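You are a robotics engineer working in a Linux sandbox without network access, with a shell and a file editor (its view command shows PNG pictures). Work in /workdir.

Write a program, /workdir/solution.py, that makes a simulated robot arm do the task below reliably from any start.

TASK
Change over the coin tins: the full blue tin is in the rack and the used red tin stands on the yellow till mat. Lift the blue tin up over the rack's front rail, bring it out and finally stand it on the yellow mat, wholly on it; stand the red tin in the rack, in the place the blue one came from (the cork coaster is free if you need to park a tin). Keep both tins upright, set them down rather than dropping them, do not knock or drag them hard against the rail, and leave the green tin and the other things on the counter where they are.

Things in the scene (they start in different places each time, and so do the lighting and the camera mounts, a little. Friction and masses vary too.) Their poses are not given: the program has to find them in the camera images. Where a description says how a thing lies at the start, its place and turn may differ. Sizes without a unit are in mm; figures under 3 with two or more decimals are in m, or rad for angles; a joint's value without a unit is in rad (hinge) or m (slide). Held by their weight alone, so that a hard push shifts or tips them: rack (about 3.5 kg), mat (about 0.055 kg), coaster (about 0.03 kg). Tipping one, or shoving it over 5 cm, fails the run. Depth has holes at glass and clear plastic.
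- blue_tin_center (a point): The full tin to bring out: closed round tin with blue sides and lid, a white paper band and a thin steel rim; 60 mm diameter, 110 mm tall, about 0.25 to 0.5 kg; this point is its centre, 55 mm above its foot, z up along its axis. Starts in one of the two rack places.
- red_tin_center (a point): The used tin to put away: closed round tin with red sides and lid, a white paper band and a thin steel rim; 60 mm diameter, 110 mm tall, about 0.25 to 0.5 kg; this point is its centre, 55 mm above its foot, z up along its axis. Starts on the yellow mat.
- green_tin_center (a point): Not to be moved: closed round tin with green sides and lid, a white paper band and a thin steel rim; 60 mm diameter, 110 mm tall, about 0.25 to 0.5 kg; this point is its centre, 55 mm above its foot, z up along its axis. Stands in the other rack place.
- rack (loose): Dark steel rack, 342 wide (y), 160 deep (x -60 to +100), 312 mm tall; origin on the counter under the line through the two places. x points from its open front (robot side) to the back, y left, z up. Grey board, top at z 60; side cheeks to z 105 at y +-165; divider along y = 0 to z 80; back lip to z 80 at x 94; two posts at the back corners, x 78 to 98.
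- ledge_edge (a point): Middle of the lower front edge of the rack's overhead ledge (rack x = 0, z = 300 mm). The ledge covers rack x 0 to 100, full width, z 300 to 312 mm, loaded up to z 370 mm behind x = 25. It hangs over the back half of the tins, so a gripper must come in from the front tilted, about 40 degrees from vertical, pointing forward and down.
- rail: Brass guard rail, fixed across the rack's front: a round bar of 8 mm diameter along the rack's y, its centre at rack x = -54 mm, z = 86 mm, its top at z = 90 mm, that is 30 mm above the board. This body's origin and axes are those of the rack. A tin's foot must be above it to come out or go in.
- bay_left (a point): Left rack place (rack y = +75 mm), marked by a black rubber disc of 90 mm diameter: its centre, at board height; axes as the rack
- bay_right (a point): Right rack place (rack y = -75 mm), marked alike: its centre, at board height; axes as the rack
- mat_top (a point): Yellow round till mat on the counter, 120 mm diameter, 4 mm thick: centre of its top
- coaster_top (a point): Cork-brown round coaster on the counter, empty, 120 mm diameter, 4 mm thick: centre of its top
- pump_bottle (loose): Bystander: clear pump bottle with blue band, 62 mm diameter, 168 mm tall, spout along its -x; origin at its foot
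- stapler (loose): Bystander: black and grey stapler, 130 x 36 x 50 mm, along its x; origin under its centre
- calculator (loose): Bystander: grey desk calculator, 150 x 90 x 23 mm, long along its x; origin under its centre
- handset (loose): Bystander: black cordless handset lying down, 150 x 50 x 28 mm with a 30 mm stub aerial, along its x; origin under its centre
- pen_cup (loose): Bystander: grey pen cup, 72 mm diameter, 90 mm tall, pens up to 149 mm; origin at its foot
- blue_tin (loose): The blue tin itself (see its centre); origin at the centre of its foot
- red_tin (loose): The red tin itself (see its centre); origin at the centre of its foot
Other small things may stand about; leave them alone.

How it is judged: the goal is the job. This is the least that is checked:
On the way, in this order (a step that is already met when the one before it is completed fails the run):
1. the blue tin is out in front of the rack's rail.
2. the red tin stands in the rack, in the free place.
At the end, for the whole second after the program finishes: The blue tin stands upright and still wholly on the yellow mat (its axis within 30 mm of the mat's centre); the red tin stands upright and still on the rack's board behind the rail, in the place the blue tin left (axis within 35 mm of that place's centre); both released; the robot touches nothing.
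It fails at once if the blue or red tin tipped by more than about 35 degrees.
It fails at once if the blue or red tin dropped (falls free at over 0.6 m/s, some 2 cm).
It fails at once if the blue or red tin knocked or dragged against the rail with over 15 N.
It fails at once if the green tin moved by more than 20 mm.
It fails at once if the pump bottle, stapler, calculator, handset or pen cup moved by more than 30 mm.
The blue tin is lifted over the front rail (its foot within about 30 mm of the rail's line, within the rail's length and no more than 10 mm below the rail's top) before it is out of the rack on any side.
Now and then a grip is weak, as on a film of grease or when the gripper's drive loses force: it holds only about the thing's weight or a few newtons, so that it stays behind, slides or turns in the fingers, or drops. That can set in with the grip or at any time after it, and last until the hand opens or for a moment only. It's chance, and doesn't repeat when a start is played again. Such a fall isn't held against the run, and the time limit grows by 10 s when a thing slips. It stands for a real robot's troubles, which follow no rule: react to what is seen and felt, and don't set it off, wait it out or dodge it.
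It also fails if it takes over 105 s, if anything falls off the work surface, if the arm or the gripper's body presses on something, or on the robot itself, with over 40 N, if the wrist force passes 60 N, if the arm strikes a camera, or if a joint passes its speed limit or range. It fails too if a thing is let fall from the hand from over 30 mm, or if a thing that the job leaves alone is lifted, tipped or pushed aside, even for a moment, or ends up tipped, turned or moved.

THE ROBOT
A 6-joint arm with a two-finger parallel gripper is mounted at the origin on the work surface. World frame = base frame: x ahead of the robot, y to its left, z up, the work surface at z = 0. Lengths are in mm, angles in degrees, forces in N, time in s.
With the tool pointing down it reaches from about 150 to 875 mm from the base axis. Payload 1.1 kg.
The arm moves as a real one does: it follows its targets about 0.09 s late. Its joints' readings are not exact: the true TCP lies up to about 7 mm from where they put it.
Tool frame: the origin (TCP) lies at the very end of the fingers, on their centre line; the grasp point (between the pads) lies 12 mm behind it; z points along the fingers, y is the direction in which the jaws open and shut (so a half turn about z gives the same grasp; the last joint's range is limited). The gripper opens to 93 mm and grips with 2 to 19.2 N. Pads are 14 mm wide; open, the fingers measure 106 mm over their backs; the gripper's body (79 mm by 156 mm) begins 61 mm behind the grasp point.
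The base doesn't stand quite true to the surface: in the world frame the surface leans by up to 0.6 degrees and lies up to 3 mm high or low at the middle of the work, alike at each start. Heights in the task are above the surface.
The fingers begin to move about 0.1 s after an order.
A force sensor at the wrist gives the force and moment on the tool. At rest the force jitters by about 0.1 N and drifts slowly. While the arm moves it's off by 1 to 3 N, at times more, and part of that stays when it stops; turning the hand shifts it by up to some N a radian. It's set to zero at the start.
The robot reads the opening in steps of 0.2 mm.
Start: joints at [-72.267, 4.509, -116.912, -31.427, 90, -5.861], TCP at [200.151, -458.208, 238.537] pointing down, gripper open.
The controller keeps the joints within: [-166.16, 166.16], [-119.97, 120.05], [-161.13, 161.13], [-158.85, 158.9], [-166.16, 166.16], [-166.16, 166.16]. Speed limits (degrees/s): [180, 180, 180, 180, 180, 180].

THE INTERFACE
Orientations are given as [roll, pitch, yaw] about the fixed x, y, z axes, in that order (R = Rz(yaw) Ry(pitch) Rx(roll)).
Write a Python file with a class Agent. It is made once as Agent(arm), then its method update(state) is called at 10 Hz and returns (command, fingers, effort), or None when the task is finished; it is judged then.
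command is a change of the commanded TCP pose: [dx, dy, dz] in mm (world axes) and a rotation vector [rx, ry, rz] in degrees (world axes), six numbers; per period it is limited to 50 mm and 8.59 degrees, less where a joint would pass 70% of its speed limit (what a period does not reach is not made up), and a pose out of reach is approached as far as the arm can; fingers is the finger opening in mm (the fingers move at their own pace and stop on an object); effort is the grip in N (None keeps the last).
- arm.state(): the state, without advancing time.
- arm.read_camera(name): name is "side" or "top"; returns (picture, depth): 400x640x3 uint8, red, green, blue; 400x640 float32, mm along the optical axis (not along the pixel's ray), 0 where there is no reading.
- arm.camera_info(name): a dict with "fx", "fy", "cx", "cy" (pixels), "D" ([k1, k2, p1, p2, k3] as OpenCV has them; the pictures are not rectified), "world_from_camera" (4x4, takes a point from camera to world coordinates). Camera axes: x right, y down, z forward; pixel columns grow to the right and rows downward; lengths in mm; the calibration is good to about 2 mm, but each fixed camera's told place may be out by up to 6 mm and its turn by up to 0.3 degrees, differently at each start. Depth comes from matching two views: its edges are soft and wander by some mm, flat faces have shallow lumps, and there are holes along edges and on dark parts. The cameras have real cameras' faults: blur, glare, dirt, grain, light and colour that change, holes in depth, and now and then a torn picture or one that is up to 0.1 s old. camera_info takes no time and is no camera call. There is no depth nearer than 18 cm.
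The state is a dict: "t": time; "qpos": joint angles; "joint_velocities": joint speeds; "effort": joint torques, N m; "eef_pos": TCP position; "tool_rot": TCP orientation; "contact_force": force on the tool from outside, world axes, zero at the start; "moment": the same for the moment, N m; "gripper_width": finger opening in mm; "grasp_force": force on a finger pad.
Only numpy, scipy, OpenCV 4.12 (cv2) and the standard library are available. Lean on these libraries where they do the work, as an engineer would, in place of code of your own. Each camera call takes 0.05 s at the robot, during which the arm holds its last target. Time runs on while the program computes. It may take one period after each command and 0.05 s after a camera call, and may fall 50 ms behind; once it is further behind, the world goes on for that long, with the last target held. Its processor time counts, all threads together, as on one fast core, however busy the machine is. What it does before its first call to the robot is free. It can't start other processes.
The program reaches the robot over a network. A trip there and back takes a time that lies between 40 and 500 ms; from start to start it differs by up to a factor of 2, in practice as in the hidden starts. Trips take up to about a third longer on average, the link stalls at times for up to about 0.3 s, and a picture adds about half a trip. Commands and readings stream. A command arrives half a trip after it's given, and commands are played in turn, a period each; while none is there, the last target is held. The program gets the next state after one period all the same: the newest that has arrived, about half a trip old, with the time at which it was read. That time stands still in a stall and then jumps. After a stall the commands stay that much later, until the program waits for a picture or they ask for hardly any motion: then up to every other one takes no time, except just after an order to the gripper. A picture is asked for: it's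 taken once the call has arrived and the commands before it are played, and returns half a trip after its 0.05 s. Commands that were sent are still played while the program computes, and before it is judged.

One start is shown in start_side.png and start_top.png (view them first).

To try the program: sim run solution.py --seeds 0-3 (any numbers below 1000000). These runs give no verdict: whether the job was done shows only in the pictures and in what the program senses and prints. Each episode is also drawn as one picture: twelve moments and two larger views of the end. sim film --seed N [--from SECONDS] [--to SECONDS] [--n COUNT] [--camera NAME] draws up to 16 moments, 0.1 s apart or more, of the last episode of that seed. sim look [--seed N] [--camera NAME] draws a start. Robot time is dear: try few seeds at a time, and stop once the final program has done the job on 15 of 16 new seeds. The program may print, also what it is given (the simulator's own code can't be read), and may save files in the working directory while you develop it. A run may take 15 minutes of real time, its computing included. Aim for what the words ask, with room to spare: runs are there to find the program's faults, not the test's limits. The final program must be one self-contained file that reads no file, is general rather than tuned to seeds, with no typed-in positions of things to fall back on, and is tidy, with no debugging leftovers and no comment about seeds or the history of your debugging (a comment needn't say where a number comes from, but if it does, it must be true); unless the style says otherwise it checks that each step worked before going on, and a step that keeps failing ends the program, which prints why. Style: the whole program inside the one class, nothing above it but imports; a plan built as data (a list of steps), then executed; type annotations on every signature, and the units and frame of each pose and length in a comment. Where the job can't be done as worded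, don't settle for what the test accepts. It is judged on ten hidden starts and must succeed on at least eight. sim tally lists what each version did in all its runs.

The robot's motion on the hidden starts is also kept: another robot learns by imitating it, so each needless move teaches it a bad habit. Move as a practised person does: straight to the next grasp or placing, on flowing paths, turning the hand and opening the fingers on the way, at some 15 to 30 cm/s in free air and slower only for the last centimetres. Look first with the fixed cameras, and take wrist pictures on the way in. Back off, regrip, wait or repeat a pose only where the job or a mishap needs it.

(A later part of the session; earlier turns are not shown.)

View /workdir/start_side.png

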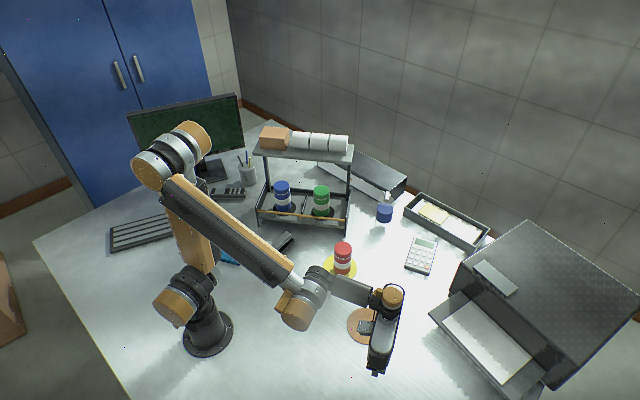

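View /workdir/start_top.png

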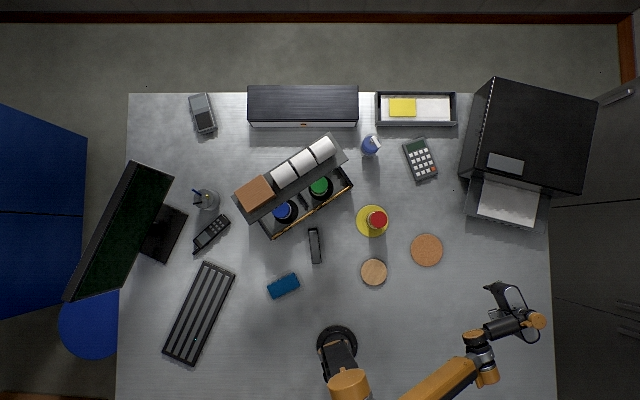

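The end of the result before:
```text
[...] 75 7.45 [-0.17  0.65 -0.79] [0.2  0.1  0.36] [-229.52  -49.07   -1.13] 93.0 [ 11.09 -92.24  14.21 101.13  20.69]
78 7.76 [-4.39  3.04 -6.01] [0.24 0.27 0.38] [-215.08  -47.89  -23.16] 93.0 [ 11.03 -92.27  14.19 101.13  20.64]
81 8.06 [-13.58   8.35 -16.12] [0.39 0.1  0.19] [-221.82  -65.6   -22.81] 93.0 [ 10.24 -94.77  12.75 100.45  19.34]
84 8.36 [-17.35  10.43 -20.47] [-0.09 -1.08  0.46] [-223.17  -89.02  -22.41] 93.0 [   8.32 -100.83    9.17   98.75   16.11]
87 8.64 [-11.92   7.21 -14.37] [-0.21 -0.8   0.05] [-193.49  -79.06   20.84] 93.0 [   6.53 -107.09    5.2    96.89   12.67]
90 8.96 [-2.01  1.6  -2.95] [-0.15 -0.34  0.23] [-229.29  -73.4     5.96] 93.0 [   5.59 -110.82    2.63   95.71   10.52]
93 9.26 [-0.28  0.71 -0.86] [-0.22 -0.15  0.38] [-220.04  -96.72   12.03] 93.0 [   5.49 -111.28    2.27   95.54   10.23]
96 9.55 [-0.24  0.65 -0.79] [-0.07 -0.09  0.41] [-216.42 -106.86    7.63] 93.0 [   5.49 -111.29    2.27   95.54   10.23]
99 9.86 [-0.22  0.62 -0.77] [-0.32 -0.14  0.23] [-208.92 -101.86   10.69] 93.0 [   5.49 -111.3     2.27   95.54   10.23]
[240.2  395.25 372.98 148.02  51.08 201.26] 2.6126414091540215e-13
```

```bash
cd /workdir; cat > main.txt <<'E'
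    # The hand (mm, degrees, N).
    TILT = 40.0
    TIP_LENGTH = 12.0  # from the grasp point to the TCP, along tool z
    GRIP_HEIGHT = 78.0  # grasp point above a tin's foot
    OPEN, SHUT = 93.0, 30.0  # finger orders
    EFFORT = 19.2

    # Paths (mm, mm/s, s).
    PERIOD = 0.1
    FAST, NEAR, SLOW = 270.0, 150.0, 60.0
    GATE = 100.0  # paths join and leave a rack place this far from it, along rack -x
    MIN_RADIUS = 440.0  # paths keep this far from the base axis, or the elbow folds tight

    MIN_EDGE = 1.5  # least outline quality that counts as a sighting, see fit_circle
    TRIES = 4

    class Mishap(Exception):
        """Something went wrong that another try may put right."""

    class Failure(Exception):
        """The job cannot go on."""

    def __init__(self, arm: Any) -> None:
        self.arm = arm
        self.cameras = {name: self.make_camera(name) for name in ("top", "side")}
        self.state: dict = {}
        self.fingers = self.OPEN
        self.program = self.run()

    def update(self, state: dict) -> Optional[tuple]:
        self.state = state
        return next(self.program, None)

    def run(self) -> Generator:
        self.tcp = np.array(self.state["eef_pos"])
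        self.turn = Rotation.from_euler("xyz", self.state["tool_rot"], degrees=True)
        self.pose = np.array([*self.grasp_point(), self.state["tool_rot"][2], 0.0])
        self.survey()
        for colour, place in [("red", "coaster"), ("blue", "mat"), ("red", "bay")]:
            yield from self.pick(colour)
            yield from self.carry(colour, place)
            yield from self.set_down(colour, place)
        yield from self.follow(self.way_out(False))
        yield from self.settle()
        self.snap("end")

    def survey(self) -> None:
        views = self.look("top", "side")
        self.tins = {c: self.find_tins(views, c, f)[0] for c, f in (("blue", 60), ("green", 60), ("red", 4))}
        blue, green = self.tins["blue"], self.tins["green"]
        middle = (blue + green) / 2
        heading = self.bearing(np.cross(blue - green, (0, 0, 1)) * np.cross(green, blue)[2])
        self.rack_heading, ahead = self.find_rail(views, middle, heading)
        self.rack_axes = Rotation.from_euler("z", self.rack_heading, degrees=True).as_matrix()
        self.rack_origin = middle * (1, 1, 0) + self.rack_axes[:, 0] * (self.RAIL_AHEAD - ahead)
        mat, _ = self.locate_circle(views, "yellow", self.tins["red"], 60, 30)
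        side = np.sign(self.to_rack(blue)[1])
        self.places = {"mat": mat, "coaster": self.find_coaster(views, mat),
                       "bay": self.rack_origin + self.rack_axes @ (3, side * 75, 60)}
        print(self.places, self.tins)

    def to_rack(self, point):
        return (point - self.rack_origin) @ self.rack_axes

    def in_rack(self, point):
        x, y, _ = self.to_rack(point)
        return -self.RAIL_AHEAD < x < 100 and abs(y) < 170

    def grip_pose(self, foot):
        heading = self.rack_heading if self.in_rack(foot) else self.bearing(foot)
        return np.array([foot[0], foot[1], foot[2] + self.GRIP_HEIGHT, heading, self.TILT])

    def offset(self, pose, back, up):
        return pose + np.array([*(-back * self.facing(pose[3]) + (0, 0, up)), 0, 0])

    def lane(self, pose, loaded):
        if self.in_rack(pose[:3]):
            steps = [(0, 12), (0, 52), (self.GATE, 54)] if loaded else [(12, 10), (self.GATE - 15, 65)]
        else:
            steps = [(0, 12), (0, 35)] if loaded else [(5, 14), (25, 75)]
        return [self.offset(pose, *s) for s in steps]

    def way_out(self, loaded):
        return [(p, self.SLOW if i == 0 and loaded else self.NEAR) for i, p in enumerate(self.lane(self.pose, loaded))]

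    def route(self, goal, colour, loaded):
        out = self.way_out(loaded) if self.pose[4] else []
        lane = self.lane(goal, loaded)[::-1]
        a, b = (out[-1][0] if out else self.pose), lane[0]
        line = np.linspace(a, b, 25)
        r = np.hypot(line[:, 0], line[:, 1])
        line[:, :2] *= (np.maximum(r, min(r[0], r[-1], self.MIN_RADIUS)) / r)[:, None]
        for c, t in self.tins.items():
            if c != colour:
                near = np.linalg.norm(line[1:-1, :2] - t[:2], axis=1) < 95
                line[1:-1, 2] = np.maximum(line[1:-1, 2], near * (t[2] + 110 + 30 + (78 if loaded else 15)))
        for _ in range(200):
            line[1:-1, 2] = np.maximum(line[1:-1, 2], (line[:-2, 2] + line[2:, 2]) / 2)
        return out + [(p, self.FAST) for p in line[1:]] + [(p, self.NEAR) for p in lane[1:]] + [(goal, self.SLOW)]

    def grasp_point(self):
        turn = Rotation.from_euler("xyz", self.state["tool_rot"], degrees=True)
        return self.state["eef_pos"] - turn.apply([0, 0, self.TIP_LENGTH])

    def command(self, pose):
        turn = Rotation.from_euler("xyz", [180, -pose[4], pose[3]], degrees=True)
        tcp = pose[:3] + turn.apply([0, 0, self.TIP_LENGTH])
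        change = np.concatenate([tcp - self.tcp, (turn * self.turn.inv()).as_rotvec(degrees=True)])
        self.pose, self.tcp, self.turn = pose, tcp, turn
        return change, self.fingers, self.EFFORT

    def follow(self, path):
        poses = np.array([self.pose] + [p for p, _ in path])
        legs = np.diff(poses, axis=0)
        spans = np.maximum(np.linalg.norm(legs[:, :3], axis=1) / [v for _, v in path], np.linalg.norm(legs[:, 3:], axis=1) / 50)
        times = np.append(0, np.cumsum(spans + 1e-6))
        lags = np.linspace(0, 0.6, 31); w = np.hanning(31); w /= w.sum()
        for t in np.arange(0.1, times[-1] + 0.7, 0.1):
            yield self.command(np.array([np.interp(t - lags, times, c) @ w for c in poses.T]))

    def settle(self):
        for _ in range(12):
            if np.linalg.norm(self.grasp_point() - self.pose[:3]) < 3: return
            yield self.command(self.pose)

    def pick(self, colour):
        self.tag = "reach"
        yield from self.follow(self.route(self.grip_pose(self.tins[colour]), colour, False))
        self.tag = "close"
        for self.fingers in (80, 70, 62, 54, 30):
            yield self.command(self.pose)
        self.snap("grip")
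        for _ in range(3): yield self.command(self.pose)

    def carry(self, colour, place):
        self.tag = "carry"
        path = self.route(self.offset(self.grip_pose(self.places[place]), 0, 6), colour, True)
        k = {"coaster": 2, "mat": 2, "bay": -3}[place]
        yield from self.follow(path[:k])
        self.snap("mid")
        yield from self.follow(path[k:])

    def set_down(self, colour, place):
        self.tag = "down"
        for _ in range(11):
            yield self.command(self.offset(self.pose, 0, -1))
        for _ in range(5): yield self.command(self.pose)
        self.tag = "open"
        for self.fingers in (66, 80, 93, 93):
            yield self.command(self.pose)
        self.tins[colour] = self.places[place]

E
cat > dbg.txt <<'E'
Base=Agent
import pickle,time
class Agent(Base):
    def __init__(s,arm):
        s.log=[];s.snaps=[];s.tag='';s.fn=f'/workdir/logs/{time.time_ns()}.pkl';super().__init__(arm)
    def snap(s,n):
        s.snaps.append((n,s.pose,s.look('top','side')))
    def update(s,st):
        r=super().update(st);s.log.append((s.tag,st,s.pose,s.fingers))
        if r is None: pickle.dump((s.log,s.snaps),open(s.fn,'wb'));print(s.fn)
        return r
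E
mkdir -p logs; cat head.txt main.txt vis.txt dbg.txt > dev.py; sim run dev.py --seeds 0,3 || sim run dev.py --seeds 2-3
```

```text
seed 0: stopped at 33.47 s: the program stopped with an error, or used up its computing time (33.47 s, 0.42 s of it while the program computed)
  peaks (forces smoothed over 0.04 s; joint_speed as a share of its limit): {'wrist_N': 18.28, 'joint_speed': 0.56}
  printed:
    Traceback (most recent call last):
      File "/workdir/dev.py", line 394, in update
        if r is None: pickle.dump((s.log,s.snaps),open(s.fn,'wb'));print(s.fn)
                      ~~~~~~~~~~~^^^^^^^^^^^^^^^^^^^^^^^^^^^^^^^^^
    OSError: [Errno 27] File too large
    {'mat': array([ 402.47832475, -413.2922526 ,    4.        ]), 'coaster': array([ 446.40336499, -204.7016825 ,    4.        ]), 'bay': array([537.4530635 , 148.34190682,  60.        ])} {'blue': array([526.20417355, 147.27141389,  60.        ]), 'green': array([580.24525293,   2.09973817,  60.        ]), 'red': array([ 392.17300377, -408.90289455,    4.        ])}
seed 3: stopped at 33.37 s: the program stopped with an error, or used up its computing time (33.37 s, 0.38 s of it while the program computed)
  peaks (forces smoothed over 0.04 s; joint_speed as a share of its limit): {'wrist_N': 24.06, 'joint_speed': 0.48}
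  printed:
    Traceback (most recent call last):
      File "/workdir/dev.py", line 394, in update
        if r is None: pickle.dump((s.log,s.snaps),open(s.fn,'wb'));print(s.fn)
                      ~~~~~~~~~~~^^^^^^^^^^^^^^^^^^^^^^^^^^^^^^^^^
    OSError: [Errno 27] File too large
    {'mat': array([ 433.29286969, -264.24537562,    4.        ]), 'coaster': array([ 442.       , -100.8487891,    4.       ]), 'bay': array([550.85035081,  21.7989801 ,  60.        ])} {'blue': array([549.92478723,  21.3996124 ,  60.        ]), 'green': array([473.73227136, 150.31231965,  60.        ]), 'red': array([ 442.42406861, -269.42030751,    4.        ])}
seed 0 drawn, picture: /workdir/pics/film_15_0.png
seed 3 drawn, picture: /workdir/pics/film_15_3.png
2 run
```

View /workdir/pics/film_15_3.png

```bash
cd /workdir; rm logs/*; cat > dbg.txt <<'E'
Base=Agent
import pickle,time
class Agent(Base):
    def __init__(s,arm):
        s.log=[];s.snaps=[];s.tag='';s.fn=f'/workdir/logs/{time.time_ns()%10**12//1000}';super().__init__(arm)
    def look(s,*n):
        V=super().look(*n)
        for c,v in zip(n,V): s.snaps.append((c,len(s.log),s.pose,{k:v[k] for k in('matrix','lens','pose')},v['rgb'].astype('uint8'),v['depth']))
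        return V
    def snap(s,n): s.look('top','side')
    def update(s,st):
        r=super().update(st)
        g=s.program;tag=[]
        while g is not None and hasattr(g,'gi_code'): tag.append(g.gi_code.co_name);g=g.gi_yieldfrom
        s.log.append(('/'.join(tag[1:]),st,s.pose,s.fingers))
        if r is None:
            pickle.dump(s.log,open(s.fn+'.pkl','wb'));print(s.fn)
            for i,x in enumerate(s.snaps): pickle.dump(x,open(s.fn+f'_{i:02}.snap','wb'))
        return r
E
cat head.txt main.txt vis.txt dbg.txt > dev.py; sim run dev.py --seeds 3,5,7
```

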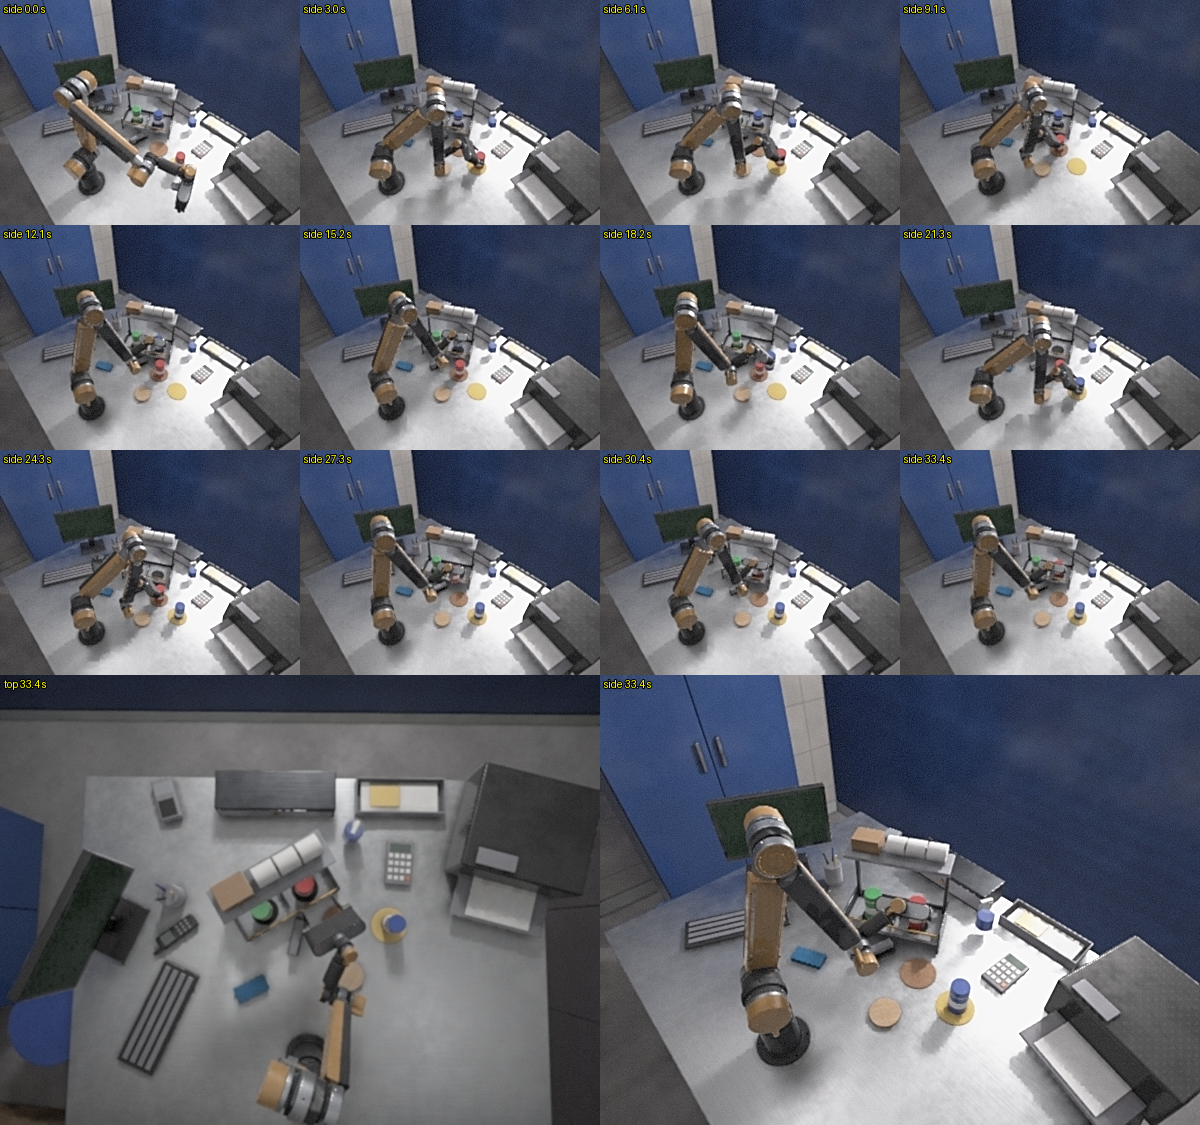

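```text
seed 3: ran (34.61 s, 0.34 s of it while the program computed)
  peaks (forces smoothed over 0.04 s; joint_speed as a share of its limit): {'wrist_N': 18.62, 'joint_speed': 0.48}
  printed:
    {'mat': array([ 432.96009355, -264.39556765,    4.        ]), 'coaster': array([ 442.        , -100.85646831,    4.        ]), 'bay': array([551.84335014,  22.25439379,  60.        ])} {'blue': array([549.98627101,  21.46437105,  60.        ]), 'green': array([473.60692473, 149.93425273,  60.        ]), 'red': array([ 442.44650183, -268.60402834,    4.        ])}
    /workdir/logs/661743101
seed 5: ran (35.63 s, 0.36 s of it while the program computed)
  peaks (forces smoothed over 0.04 s; joint_speed as a share of its limit): {'wrist_N': 24.27, 'joint_speed': 0.44}
  printed:
    {'mat': array([ 462.67317973, -247.10842999,    4.        ]), 'coaster': array([ 324.45678331, -312.27160835,    4.        ]), 'bay': array([640.43352182, 102.56657063,  60.        ])} {'blue': array([637.65931727, 100.62266878,  60.        ]), 'green': array([579.41160037, 240.32672448,  60.        ]), 'red': array([ 457.85524154, -247.72188363,    4.        ])}
    /workdir/logs/661743104
seed 7: ran (36.39 s, 0.39 s of it while the program computed)
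  peaks (forces smoothed over 0.04 s; joint_speed as a share of its limit): {'wrist_N': 21.2, 'joint_speed': 0.39}
  printed:
    {'mat': array([ 511.23343459, -309.95954439,    4.        ]), 'coaster': array([ 458.92328381, -157.        ,    4.        ]), 'bay': array([554.07868791, 219.20197958,  60.        ])} {'blue': array([556.76319476, 216.36610144,  60.        ]), 'green': array([613.15015451,  85.28187158,  60.        ]), 'red': array([ 501.64636479, -306.02836609,    4.        ])}
    /workdir/logs/661743101
seed 3 drawn, picture: /workdir/pics/film_18_3.png
seed 5 drawn, picture: /workdir/pics/film_18_5.png
seed 7 drawn, picture: /workdir/pics/film_18_7.png
3 run
```

```bash
cd /workdir; sed -i "s|{time.time_ns()%10\*\*12//1000}|{time.time_ns()%10**14//10**9}_{int(arm.camera_info(\"top\")[\"world_from_camera\"][0,3]*1000)%10000}|" dbg.txt; cat > l.py <<'E'
import pickle,sys,glob,cv2,numpy as np
from scipy.spatial.transform import Rotation as R
np.set_printoptions(precision=1,suppress=True,linewidth=200)
f='logs/'+sys.argv[1];L=pickle.load(open(f+'.pkl','rb'))
a,b=(float(x) for x in sys.argv[2:4])
for i,(tag,s,p,fi) in enumerate(L):
    g=s['eef_pos']-R.from_euler('xyz',s['tool_rot'],degrees=True).apply([0,0,12])
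    if a<=s['t']<=b and (len(sys.argv)>4 or 'follow' not in tag or (i%2==0 and fi<90)):print(f"{s['t']:.2f}",tag[-22:],round(p[2],1),g-p[:3],s['contact_force'],round(fi),round(s['gripper_width'],1),round(s['grasp_force'],1))
q=np.array([s['qpos'] for _,s,_,_ in L]);print(q.min(0),q.max(0))
ims=[]
for n in sorted(glob.glob(f+'_*.snap'))[2:]:
    c,i,p,cam,im,z=pickle.load(open(n,'rb'));x=(p[:3]-cam['pose'][:3,3])@cam['pose'][:3,:3];u=cam['matrix']@x/x[2]
    t=cv2.resize(cv2.getRectSubPix(im,(110,110),(u[0],u[1]))[...,::-1],(330,330),interpolation=cv2.INTER_CUBIC)
    cv2.putText(t,f"{c} {L[min(i,len(L)-1)][1]['t']:.1f}",(5,15),0,.5,(0,255,255));ims.append(t)
if ims:
  while len(ims)%4:ims.append(ims[0]*0)
  cv2.imwrite('pics/s.png',np.vstack([np.hstack(ims[k:k+4]) for k in range(0,len(ims),4)]))
E
python3 l.py 661743104 0 99
```

View /workdir/pics/s.png

```text
3.49 pick 82.0 [ 0.  -0.5  1.5] [-0.6 -0.3 -0.8] 80 93.0 0.0
3.58 pick 82.0 [ 0.2 -0.6  1.2] [-0.3 -0.1 -0.6] 70 93.0 0.0
3.67 pick 82.0 [ 0.2 -0.6  1.2] [-0.5  0.1 -0.6] 62 93.0 0.0
3.79 pick 82.0 [ 0.2 -0.6  1.1] [-0.3 -0.2 -0.6] 54 85.7 0.0
3.89 pick 82.0 [ 0.2 -0.6  0.9] [-0.5 -0.  -0.7] 30 74.6 0.0
3.99 pick 82.0 [ 0.2 -0.6  0.9] [-0.5 -0.  -0.4] 30 65.4 0.0
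4.60 pick 82.0 [ 0.2 -0.6  0.9] [-0.6 -0.4 -0.3] 30 59.7 19.2
4.69 pick 82.0 [ 0.2 -0.6  0.9] [-0.4 -0.1 -0.1] 30 59.7 19.2
4.80 carry/follow 82.0 [ 0.2 -0.6  0.8] [-1.3  0.2  0.6] 30 59.7 19.2
5.00 carry/follow 84.7 [ 0.2 -0.6 -1.9] [-1.2  0.2  1. ] 30 59.7 19.2
5.20 carry/follow 97.6 [  0.2  -0.6 -14.7] [-1.7  0.4  1.6] 30 59.7 19.2
5.40 carry/follow 113.3 [ -0.2  -0.3 -26.3] [-0.3  0.  -4.6] 30 59.7 19.2
5.59 carry/follow 117.0 [  0.2  -0.5 -13.2] [ 0.2  0.1 -3.9] 30 59.7 19.2
5.79 carry/follow 117.0 [ 0.6 -0.6 -0.2] [-0.3 -0.2 -3.2] 30 59.7 19.2
6.48 carry/follow 117.5 [11.   4.8  0.2] [-0.4 -0.  -3.6] 30 59.7 19.2
6.68 carry/follow 119.2 [46.9 22.4 -1.8] [ 0.5  0.4 -3.8] 30 59.7 19.2
6.88 carry/follow 120.8 [73.6 35.2 -2.2] [ 0.9  1.1 -4.5] 30 59.7 19.2
7.08 carry/follow 112.5 [61.2 28.7  8. ] [-1.  -0.3 -4. ] 30 59.7 19.2
7.28 carry/follow 95.7 [24.5 10.4 25.9] [-1.  -0.4 -2.7] 30 59.7 19.2
7.48 carry/follow 88.7 [ 2.1 -0.4 20.8] [-0.2 -0.1 -3.3] 30 59.7 19.2
7.69 carry/follow 88.0 [-0.8 -0.8  5.6] [-0.6 -0.  -4. ] 30 59.7 19.2
7.89 set_down 87.0 [-0.5 -1.1  2.4] [-0.3  0.1 -3.8] 30 59.7 19.2
7.99 set_down 86.0 [-0.2 -1.   3.2] [-0.2  0.1 -3.7] 30 59.7 19.2
8.09 set_down 85.0 [ 0.  -0.9  4.2] [-0.1  0.  -3.5] 30 59.7 19.2
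8.19 set_down 84.0 [ 0.1 -0.8  4.5] [-0.2  0.  -3.6] 30 59.7 19.2
8.29 set_down 83.0 [ 0.2 -0.7  4.2] [-0.2  0.2 -3.7] 30 59.7 19.2
8.38 set_down 82.0 [ 0.2 -0.6  4.1] [-0.2  0.2 -3.9] 30 59.7 19.2
8.48 set_down 81.0 [ 0.2 -0.6  4.1] [-0.2  0.1 -3.6] 30 59.7 19.2
8.59 set_down 80.0 [ 0.2 -0.6  4.1] [-0.7  0.9 -1.5] 30 59.7 19.2
8.69 set_down 79.0 [ 0.4 -0.8  5.1] [-1.3  1.2  2.5] 30 59.7 19.2
8.78 set_down 78.0 [ 0.7 -1.   6.1] [-2.4  2.4  7.9] 30 59.7 19.2
8.88 set_down 77.0 [ 0.9 -1.2  7.1] [-3.2  3.1 11.3] 30 59.7 19.2
8.98 set_down 77.0 [ 1.1 -1.4  7. ] [-4.   3.7 15.1] 30 59.7 19.2
9.09 set_down 77.0 [ 1.3 -1.7  7. ] [-5.2  4.6 19. ] 30 59.7 19.2
9.18 set_down 77.0 [ 1.5 -1.8  6.9] [-5.7  5.7 22.5] 30 59.7 19.2
9.28 set_down 77.0 [ 1.5 -1.9  6.9] [-5.7  5.9 22.7] 30 59.7 19.2
9.28 set_down 77.0 [ 1.5 -1.9  6.9] [-5.7  5.9 22.7] 30 59.7 19.2
9.49 set_down 77.0 [ 1.5 -1.9  6.9] [-5.7  5.9 23. ] 66 59.7 19.2
9.58 set_down 77.0 [ 1.5 -1.9  6.9] [-5.9  5.9 22.8] 80 59.7 19.2
9.68 set_down 77.0 [ 1.5 -1.9  6.9] [-5.7  5.8 22.7] 93 59.7 19.2
9.79 set_down 77.0 [ 1.5 -1.9  6.9] [-5.6  5.9 22.7] 93 59.7 19.2
13.59 pick 138.0 [-1.  -1.1  1.7] [-0.5 -0.4 -0.3] 80 93.0 0.0
13.69 pick 138.0 [-0.2 -0.8  1.1] [-0.6 -0.9 -0.5] 70 93.0 0.0
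13.79 pick 138.0 [ 0.1 -0.7  1. ] [-0.5 -0.9 -0.6] 62 93.0 0.0
13.89 pick 138.0 [ 0.1 -0.7  1. ] [-0.6 -0.8 -0.4] 54 93.0 0.0
13.99 pick 138.0 [ 0.2 -0.7  1. ] [-0.4 -0.6 -0.3] 30 82.3 0.0
14.08 pick 138.0 [ 0.2 -0.7  0.9] [-0.4 -0.8 -0.5] 30 72.3 0.0
14.72 pick 138.0 [ 0.2 -0.5  0.8] [-0.4 -1.2 -0.2] 30 59.7 19.2
14.82 pick 138.0 [ 0.2 -0.5  0.8] [-0.5 -1.1 -0.4] 30 59.7 19.2
15.02 carry/follow 138.6 [ 0.2 -0.5  0.2] [-0.6 -1.  -0. ] 30 59.7 19.2
15.22 carry/follow 145.6 [ 0.2 -0.5 -6.8] [-0.4 -1.1 -0.1] 30 59.7 19.2
15.43 carry/follow 165.6 [  0.   -0.5 -26.7] [-0.1 -0.7 -4.2] 30 59.7 19.2
15.62 carry/follow 185.5 [ -0.3  -0.5 -41.7] [-0.6 -0.3 -5.3] 30 59.7 19.2
15.82 carry/follow 190.0 [  0.2  -0.5 -25. ] [-0.2 -1.1 -4.4] 30 59.7 19.2
16.02 carry/follow 190.0 [ 0.5 -0.4 -3. ] [-0.4 -0.9 -3.6] 30 59.7 19.2
16.77 carry/follow 190.1 [6.1 2.2 0.4] [-0.3 -0.7 -4.4] 30 59.7 19.2
16.98 carry/follow 190.6 [26.4 11.  -0.4] [ 0.5 -0.6 -4.1] 30 59.7 19.2
17.17 carry/follow 191.2 [43.6 18.6 -0.6] [ 1.1 -0.6 -4.1] 30 59.7 19.2
17.38 carry/follow 190.7 [44.7 23.   0.8] [-0.3 -0.8 -3.2] 30 59.7 19.2
17.58 carry/follow 184.1 [35.6 45.4  8.2] [-0.7 -0.6 -3.8] 30 59.7 19.2
17.78 carry/follow 173.0 [25.9 73.8 17.5] [-0.5  0.9 -4.8] 30 59.7 19.2
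17.98 carry/follow 161.5 [23.8 84.5 22.2] [-0.1 -0.6 -4.5] 30 59.7 19.2
18.18 carry/follow 150.1 [23.2 82.6 21.7] [-0.3 -0.2 -3.3] 30 59.7 19.2
18.38 carry/follow 138.7 [23.9 84.7 22.2] [-0.9  0.2 -3.8] 30 59.7 19.2
18.57 carry/follow 125.8 [22.2 81.  23.2] [ 0.1 -0.8 -4.8] 30 59.7 19.2
18.78 carry/follow 106.5 [14.2 51.9 30.8] [ 0.  -0.2 -4.1] 30 59.7 19.2
18.98 carry/follow 91.8 [ 3.7 13.1 31. ] [-0.3 -0.6 -4.1] 30 59.7 19.2
19.18 carry/follow 88.1 [ 0.  -0.1 15.1] [-0.7  0.3 -4.5] 30 59.7 19.2
19.38 carry/follow 88.0 [-0.1 -0.7  3.3] [-0.2 -0.2 -4.2] 30 59.7 19.2
19.48 set_down 87.0 [-0.  -0.8  2.7] [-0.1 -0.1 -3.9] 30 59.7 19.2
19.57 set_down 86.0 [ 0.  -0.9  3.4] [-0.2 -0.1 -3.9] 30 59.7 19.2
19.67 set_down 85.0 [ 0.1 -1.   4.3] [-0.  -0.1 -4. ] 30 59.7 19.2
19.77 set_down 84.0 [ 0.1 -1.   4.8] [-0.1  0.  -4. ] 30 59.7 19.2
19.88 set_down 83.0 [ 0.1 -0.9  4.3] [-0.1 -0.2 -4.2] 30 59.7 19.2
19.98 set_down 82.0 [ 0.1 -0.7  4.2] [-0.4 -0.3 -4. ] 30 59.7 19.2
20.07 set_down 81.0 [ 0.3 -0.8  4.7] [-1.2  0.  -1.5] 30 59.7 19.2
20.18 set_down 80.0 [ 0.7 -1.   5.6] [-1.7  0.9  2.6] 30 59.7 19.2
20.27 set_down 79.0 [ 1.1 -1.1  6.6] [-2.3  1.8  6.9] 30 59.7 19.2
20.38 set_down 78.0 [ 1.5 -1.4  7.5] [-2.8  1.9  9.8] 30 59.7 19.2
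20.48 set_down 77.0 [ 1.8 -1.6  8.5] [-3.1  2.6 12.7] 30 59.7 19.2
20.58 set_down 77.0 [ 2.2 -1.8  8.4] [-3.3  2.5 15.1] 30 59.7 19.2
20.67 set_down 77.0 [ 2.5 -2.   8.4] [-4.3  2.3 17. ] 30 59.7 19.2
20.77 set_down 77.0 [ 2.9 -2.2  8.3] [-4.7  2.4 20.2] 30 59.7 19.2
20.88 set_down 77.0 [ 3.1 -2.3  8.3] [-4.8  2.5 20.6] 30 59.7 19.2
20.98 set_down 77.0 [ 3.1 -2.3  8.3] [-4.9  2.7 20.6] 30 59.7 19.2
21.07 set_down 77.0 [ 3.1 -2.3  8.3] [-4.8  2.5 20.4] 66 59.7 19.2
21.18 set_down 77.0 [ 3.1 -2.3  8.3] [-4.8  2.6 20.8] 80 59.7 19.2
21.27 set_down 77.0 [ 3.1 -2.3  8.3] [-4.9  2.5 20.7] 93 59.7 19.2
21.38 set_down 77.0 [ 2.2 -1.8  4.6] [1.1 0.2 0.3] 93 62.9 0.0
23.88 pick 82.0 [-0.4 -0.3  2.4] [-0.3  0.1 -0.5] 80 93.0 0.0
23.97 pick 82.0 [-0.  -0.5  1.4] [-0.3 -0.1 -0.4] 70 93.0 0.0
24.07 pick 82.0 [ 0.1 -0.6  1.2] [-0.3 -0.  -0.4] 62 93.0 0.0
24.16 pick 82.0 [ 0.2 -0.6  1.1] [-0.3 -0.1 -0.4] 54 93.0 0.0
24.28 pick 82.0 [ 0.2 -0.6  1. ] [-0.3  0.1 -0.4] 30 79.3 0.0
24.38 pick 82.0 [ 0.2 -0.6  0.9] [-0.5 -0.1 -0.5] 30 69.1 0.0
25.00 pick 82.0 [ 0.2 -0.6  0.8] [-0.5  0.1 -0.1] 30 59.7 19.2
25.10 pick 82.0 [ 0.2 -0.6  0.8] [-0.7  0.   0. ] 30 59.7 19.2
25.29 carry/follow 82.6 [ 0.2 -0.6  0.2] [-0.8  0.2 -0.1] 30 59.7 19.2
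25.50 carry/follow 89.6 [ 0.2 -0.6 -6.7] [-0.6  0.1 -0.1] 30 59.7 19.2
25.69 carry/follow 111.2 [ -2.   -4.  -28.1] [-0.2  0.2 -4.2] 30 59.7 19.2
25.89 carry/follow 147.1 [-13.6 -23.  -52.3] [-0.7 -0.2 -4.2] 30 59.7 19.2
26.10 carry/follow 187.3 [-26.6 -44.5 -64.3] [-1.  -0.6 -3.7] 30 59.7 19.2
26.30 carry/follow 215.8 [-33.1 -55.1 -54.2] [-0.6  0.2 -3.6] 30 59.7 19.2
26.48 carry/follow 221.3 [-41.4 -70.8 -23.8] [-0.5 -0.2 -4. ] 30 59.7 19.2
26.70 carry/follow 217.8 [-44.9 -75.1   2.4] [-0.9 -0.3 -3.7] 30 59.7 19.2
26.90 carry/follow 213.0 [-46.  -75.8   8.6] [ 0.1  0.1 -3.5] 30 59.7 19.2
27.10 carry/follow 208.2 [-46.1 -75.9   9. ] [-0.2 -0.7 -3.5] 30 59.7 19.2
27.29 carry/follow 203.6 [-47.3 -78.    8.8] [ 0.  -0.  -3.4] 30 59.7 19.2
27.48 carry/follow 199.7 [-46.5 -76.7   8.4] [ 0.6 -0.1 -3.7] 30 59.7 19.2
27.69 carry/follow 198.1 [-26.8 -43.9   5. ] [ 0.4 -1.1 -2.8] 30 59.7 19.2
27.88 carry/follow 198.0 [ -7.7 -11.5   1.8] [ 0.1  0.1 -4.2] 30 59.7 19.2
28.58 carry/follow 198.0 [-1.3 -1.5  0.8] [-0.5 -0.7 -3.7] 30 59.7 19.2
28.78 carry/follow 197.7 [-14.8  -7.2   1.1] [-0.9 -0.8 -3.7] 30 59.7 19.2
28.98 carry/follow 197.1 [-34.9 -16.    1.7] [-1.1 -1.3 -4.2] 30 59.7 19.2
29.18 carry/follow 196.2 [-41.4 -18.9   2.1] [-1.6 -1.3 -3.9] 30 59.7 19.2
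29.36 carry/follow 186.6 [-37.1 -16.7  10.9] [-1.2 -0.9 -3.6] 30 59.7 19.2
29.58 carry/follow 163.7 [-13.6  -6.3  31.1] [ 0.3 -0.8 -2.9] 30 59.7 19.2
29.77 carry/follow 148.0 [-1.7 -1.  32.2] [-0.7 -0.4 -4.4] 30 59.7 19.2
29.98 carry/follow 144.1 [-0.1 -0.6 13. ] [ 0.  -0.6 -4. ] 30 59.7 19.2
30.18 carry/follow 144.0 [ 0.  -0.6  2.1] [-0.3 -0.7 -3.8] 30 59.7 19.2
30.27 set_down 143.0 [ 0.2 -0.6  2.2] [-0.4 -0.6 -3.5] 30 59.7 19.2
30.38 set_down 142.0 [ 0.3 -0.6  3.1] [-0.5 -0.7 -3.7] 30 59.7 19.2
30.48 set_down 141.0 [ 0.3 -0.6  4.2] [-0.3 -0.7 -3.6] 30 59.7 19.2
30.57 set_down 140.0 [ 0.3 -0.6  4.7] [-0.2 -0.4 -3.4] 30 59.7 19.2
30.68 set_down 139.0 [ 0.2 -0.6  4.2] [-0.4 -0.6 -3.4] 30 59.7 19.2
30.77 set_down 138.0 [ 0.2 -0.6  4.1] [-0.4 -0.6 -3.5] 30 59.7 19.2
30.86 set_down 137.0 [ 0.2 -0.6  4.3] [-0.5 -0.7 -3.4] 30 59.7 19.2
30.96 set_down 136.0 [ 0.2 -0.6  4.3] [-0.4 -0.7 -3.8] 30 59.7 19.2
31.07 set_down 135.0 [ 0.2 -0.6  4.2] [-0.4 -0.9 -3.5] 30 59.7 19.2
31.18 set_down 134.0 [ 0.2 -0.6  4.1] [-0.3 -0.6 -3.6] 30 59.7 19.2
31.27 set_down 133.0 [ 0.2 -0.6  4.1] [-0.6 -0.9 -3.5] 30 59.7 19.2
31.38 set_down 133.0 [ 0.2 -0.6  3. ] [-0.4 -0.9 -3.6] 30 59.7 19.2
31.48 set_down 133.0 [ 0.2 -0.6  2. ] [-0.3 -0.6 -3.6] 30 59.7 19.2
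31.58 set_down 133.0 [ 0.5 -0.6  1.9] [-1.1 -0.7 -1.1] 30 59.7 19.2
31.68 set_down 133.0 [ 0.7 -0.5  1.9] [-1.3 -0.8 -0.3] 30 59.7 19.2
31.78 set_down 133.0 [ 0.7 -0.5  1.9] [-1.4 -0.9 -0.5] 30 59.7 19.2
31.88 set_down 133.0 [ 0.7 -0.5  1.9] [-1.2 -0.9 -0.1] 66 59.7 19.2
31.98 set_down 133.0 [ 0.7 -0.5  1.8] [-1.3 -1.1  0.9] 80 59.7 19.2
32.08 set_down 133.0 [ 0.7 -0.5  1.8] [-1.3 -1.2  1.4] 93 59.7 19.2
32.18 set_down 133.0 [ 0.6 -0.6  1.4] [-0.6 -0.7 -0.3] 93 63.8 0.0
33.68  198.0 [ 0.9 -0.4  0.7] [-0.6 -1.  -0.4] 93 93.0 0.0
[ -72.3    2.6 -152.2 -145.7   90.   -22.7] [   0.2   51.2 -114.6  -31.4  108.    -5.6]
```

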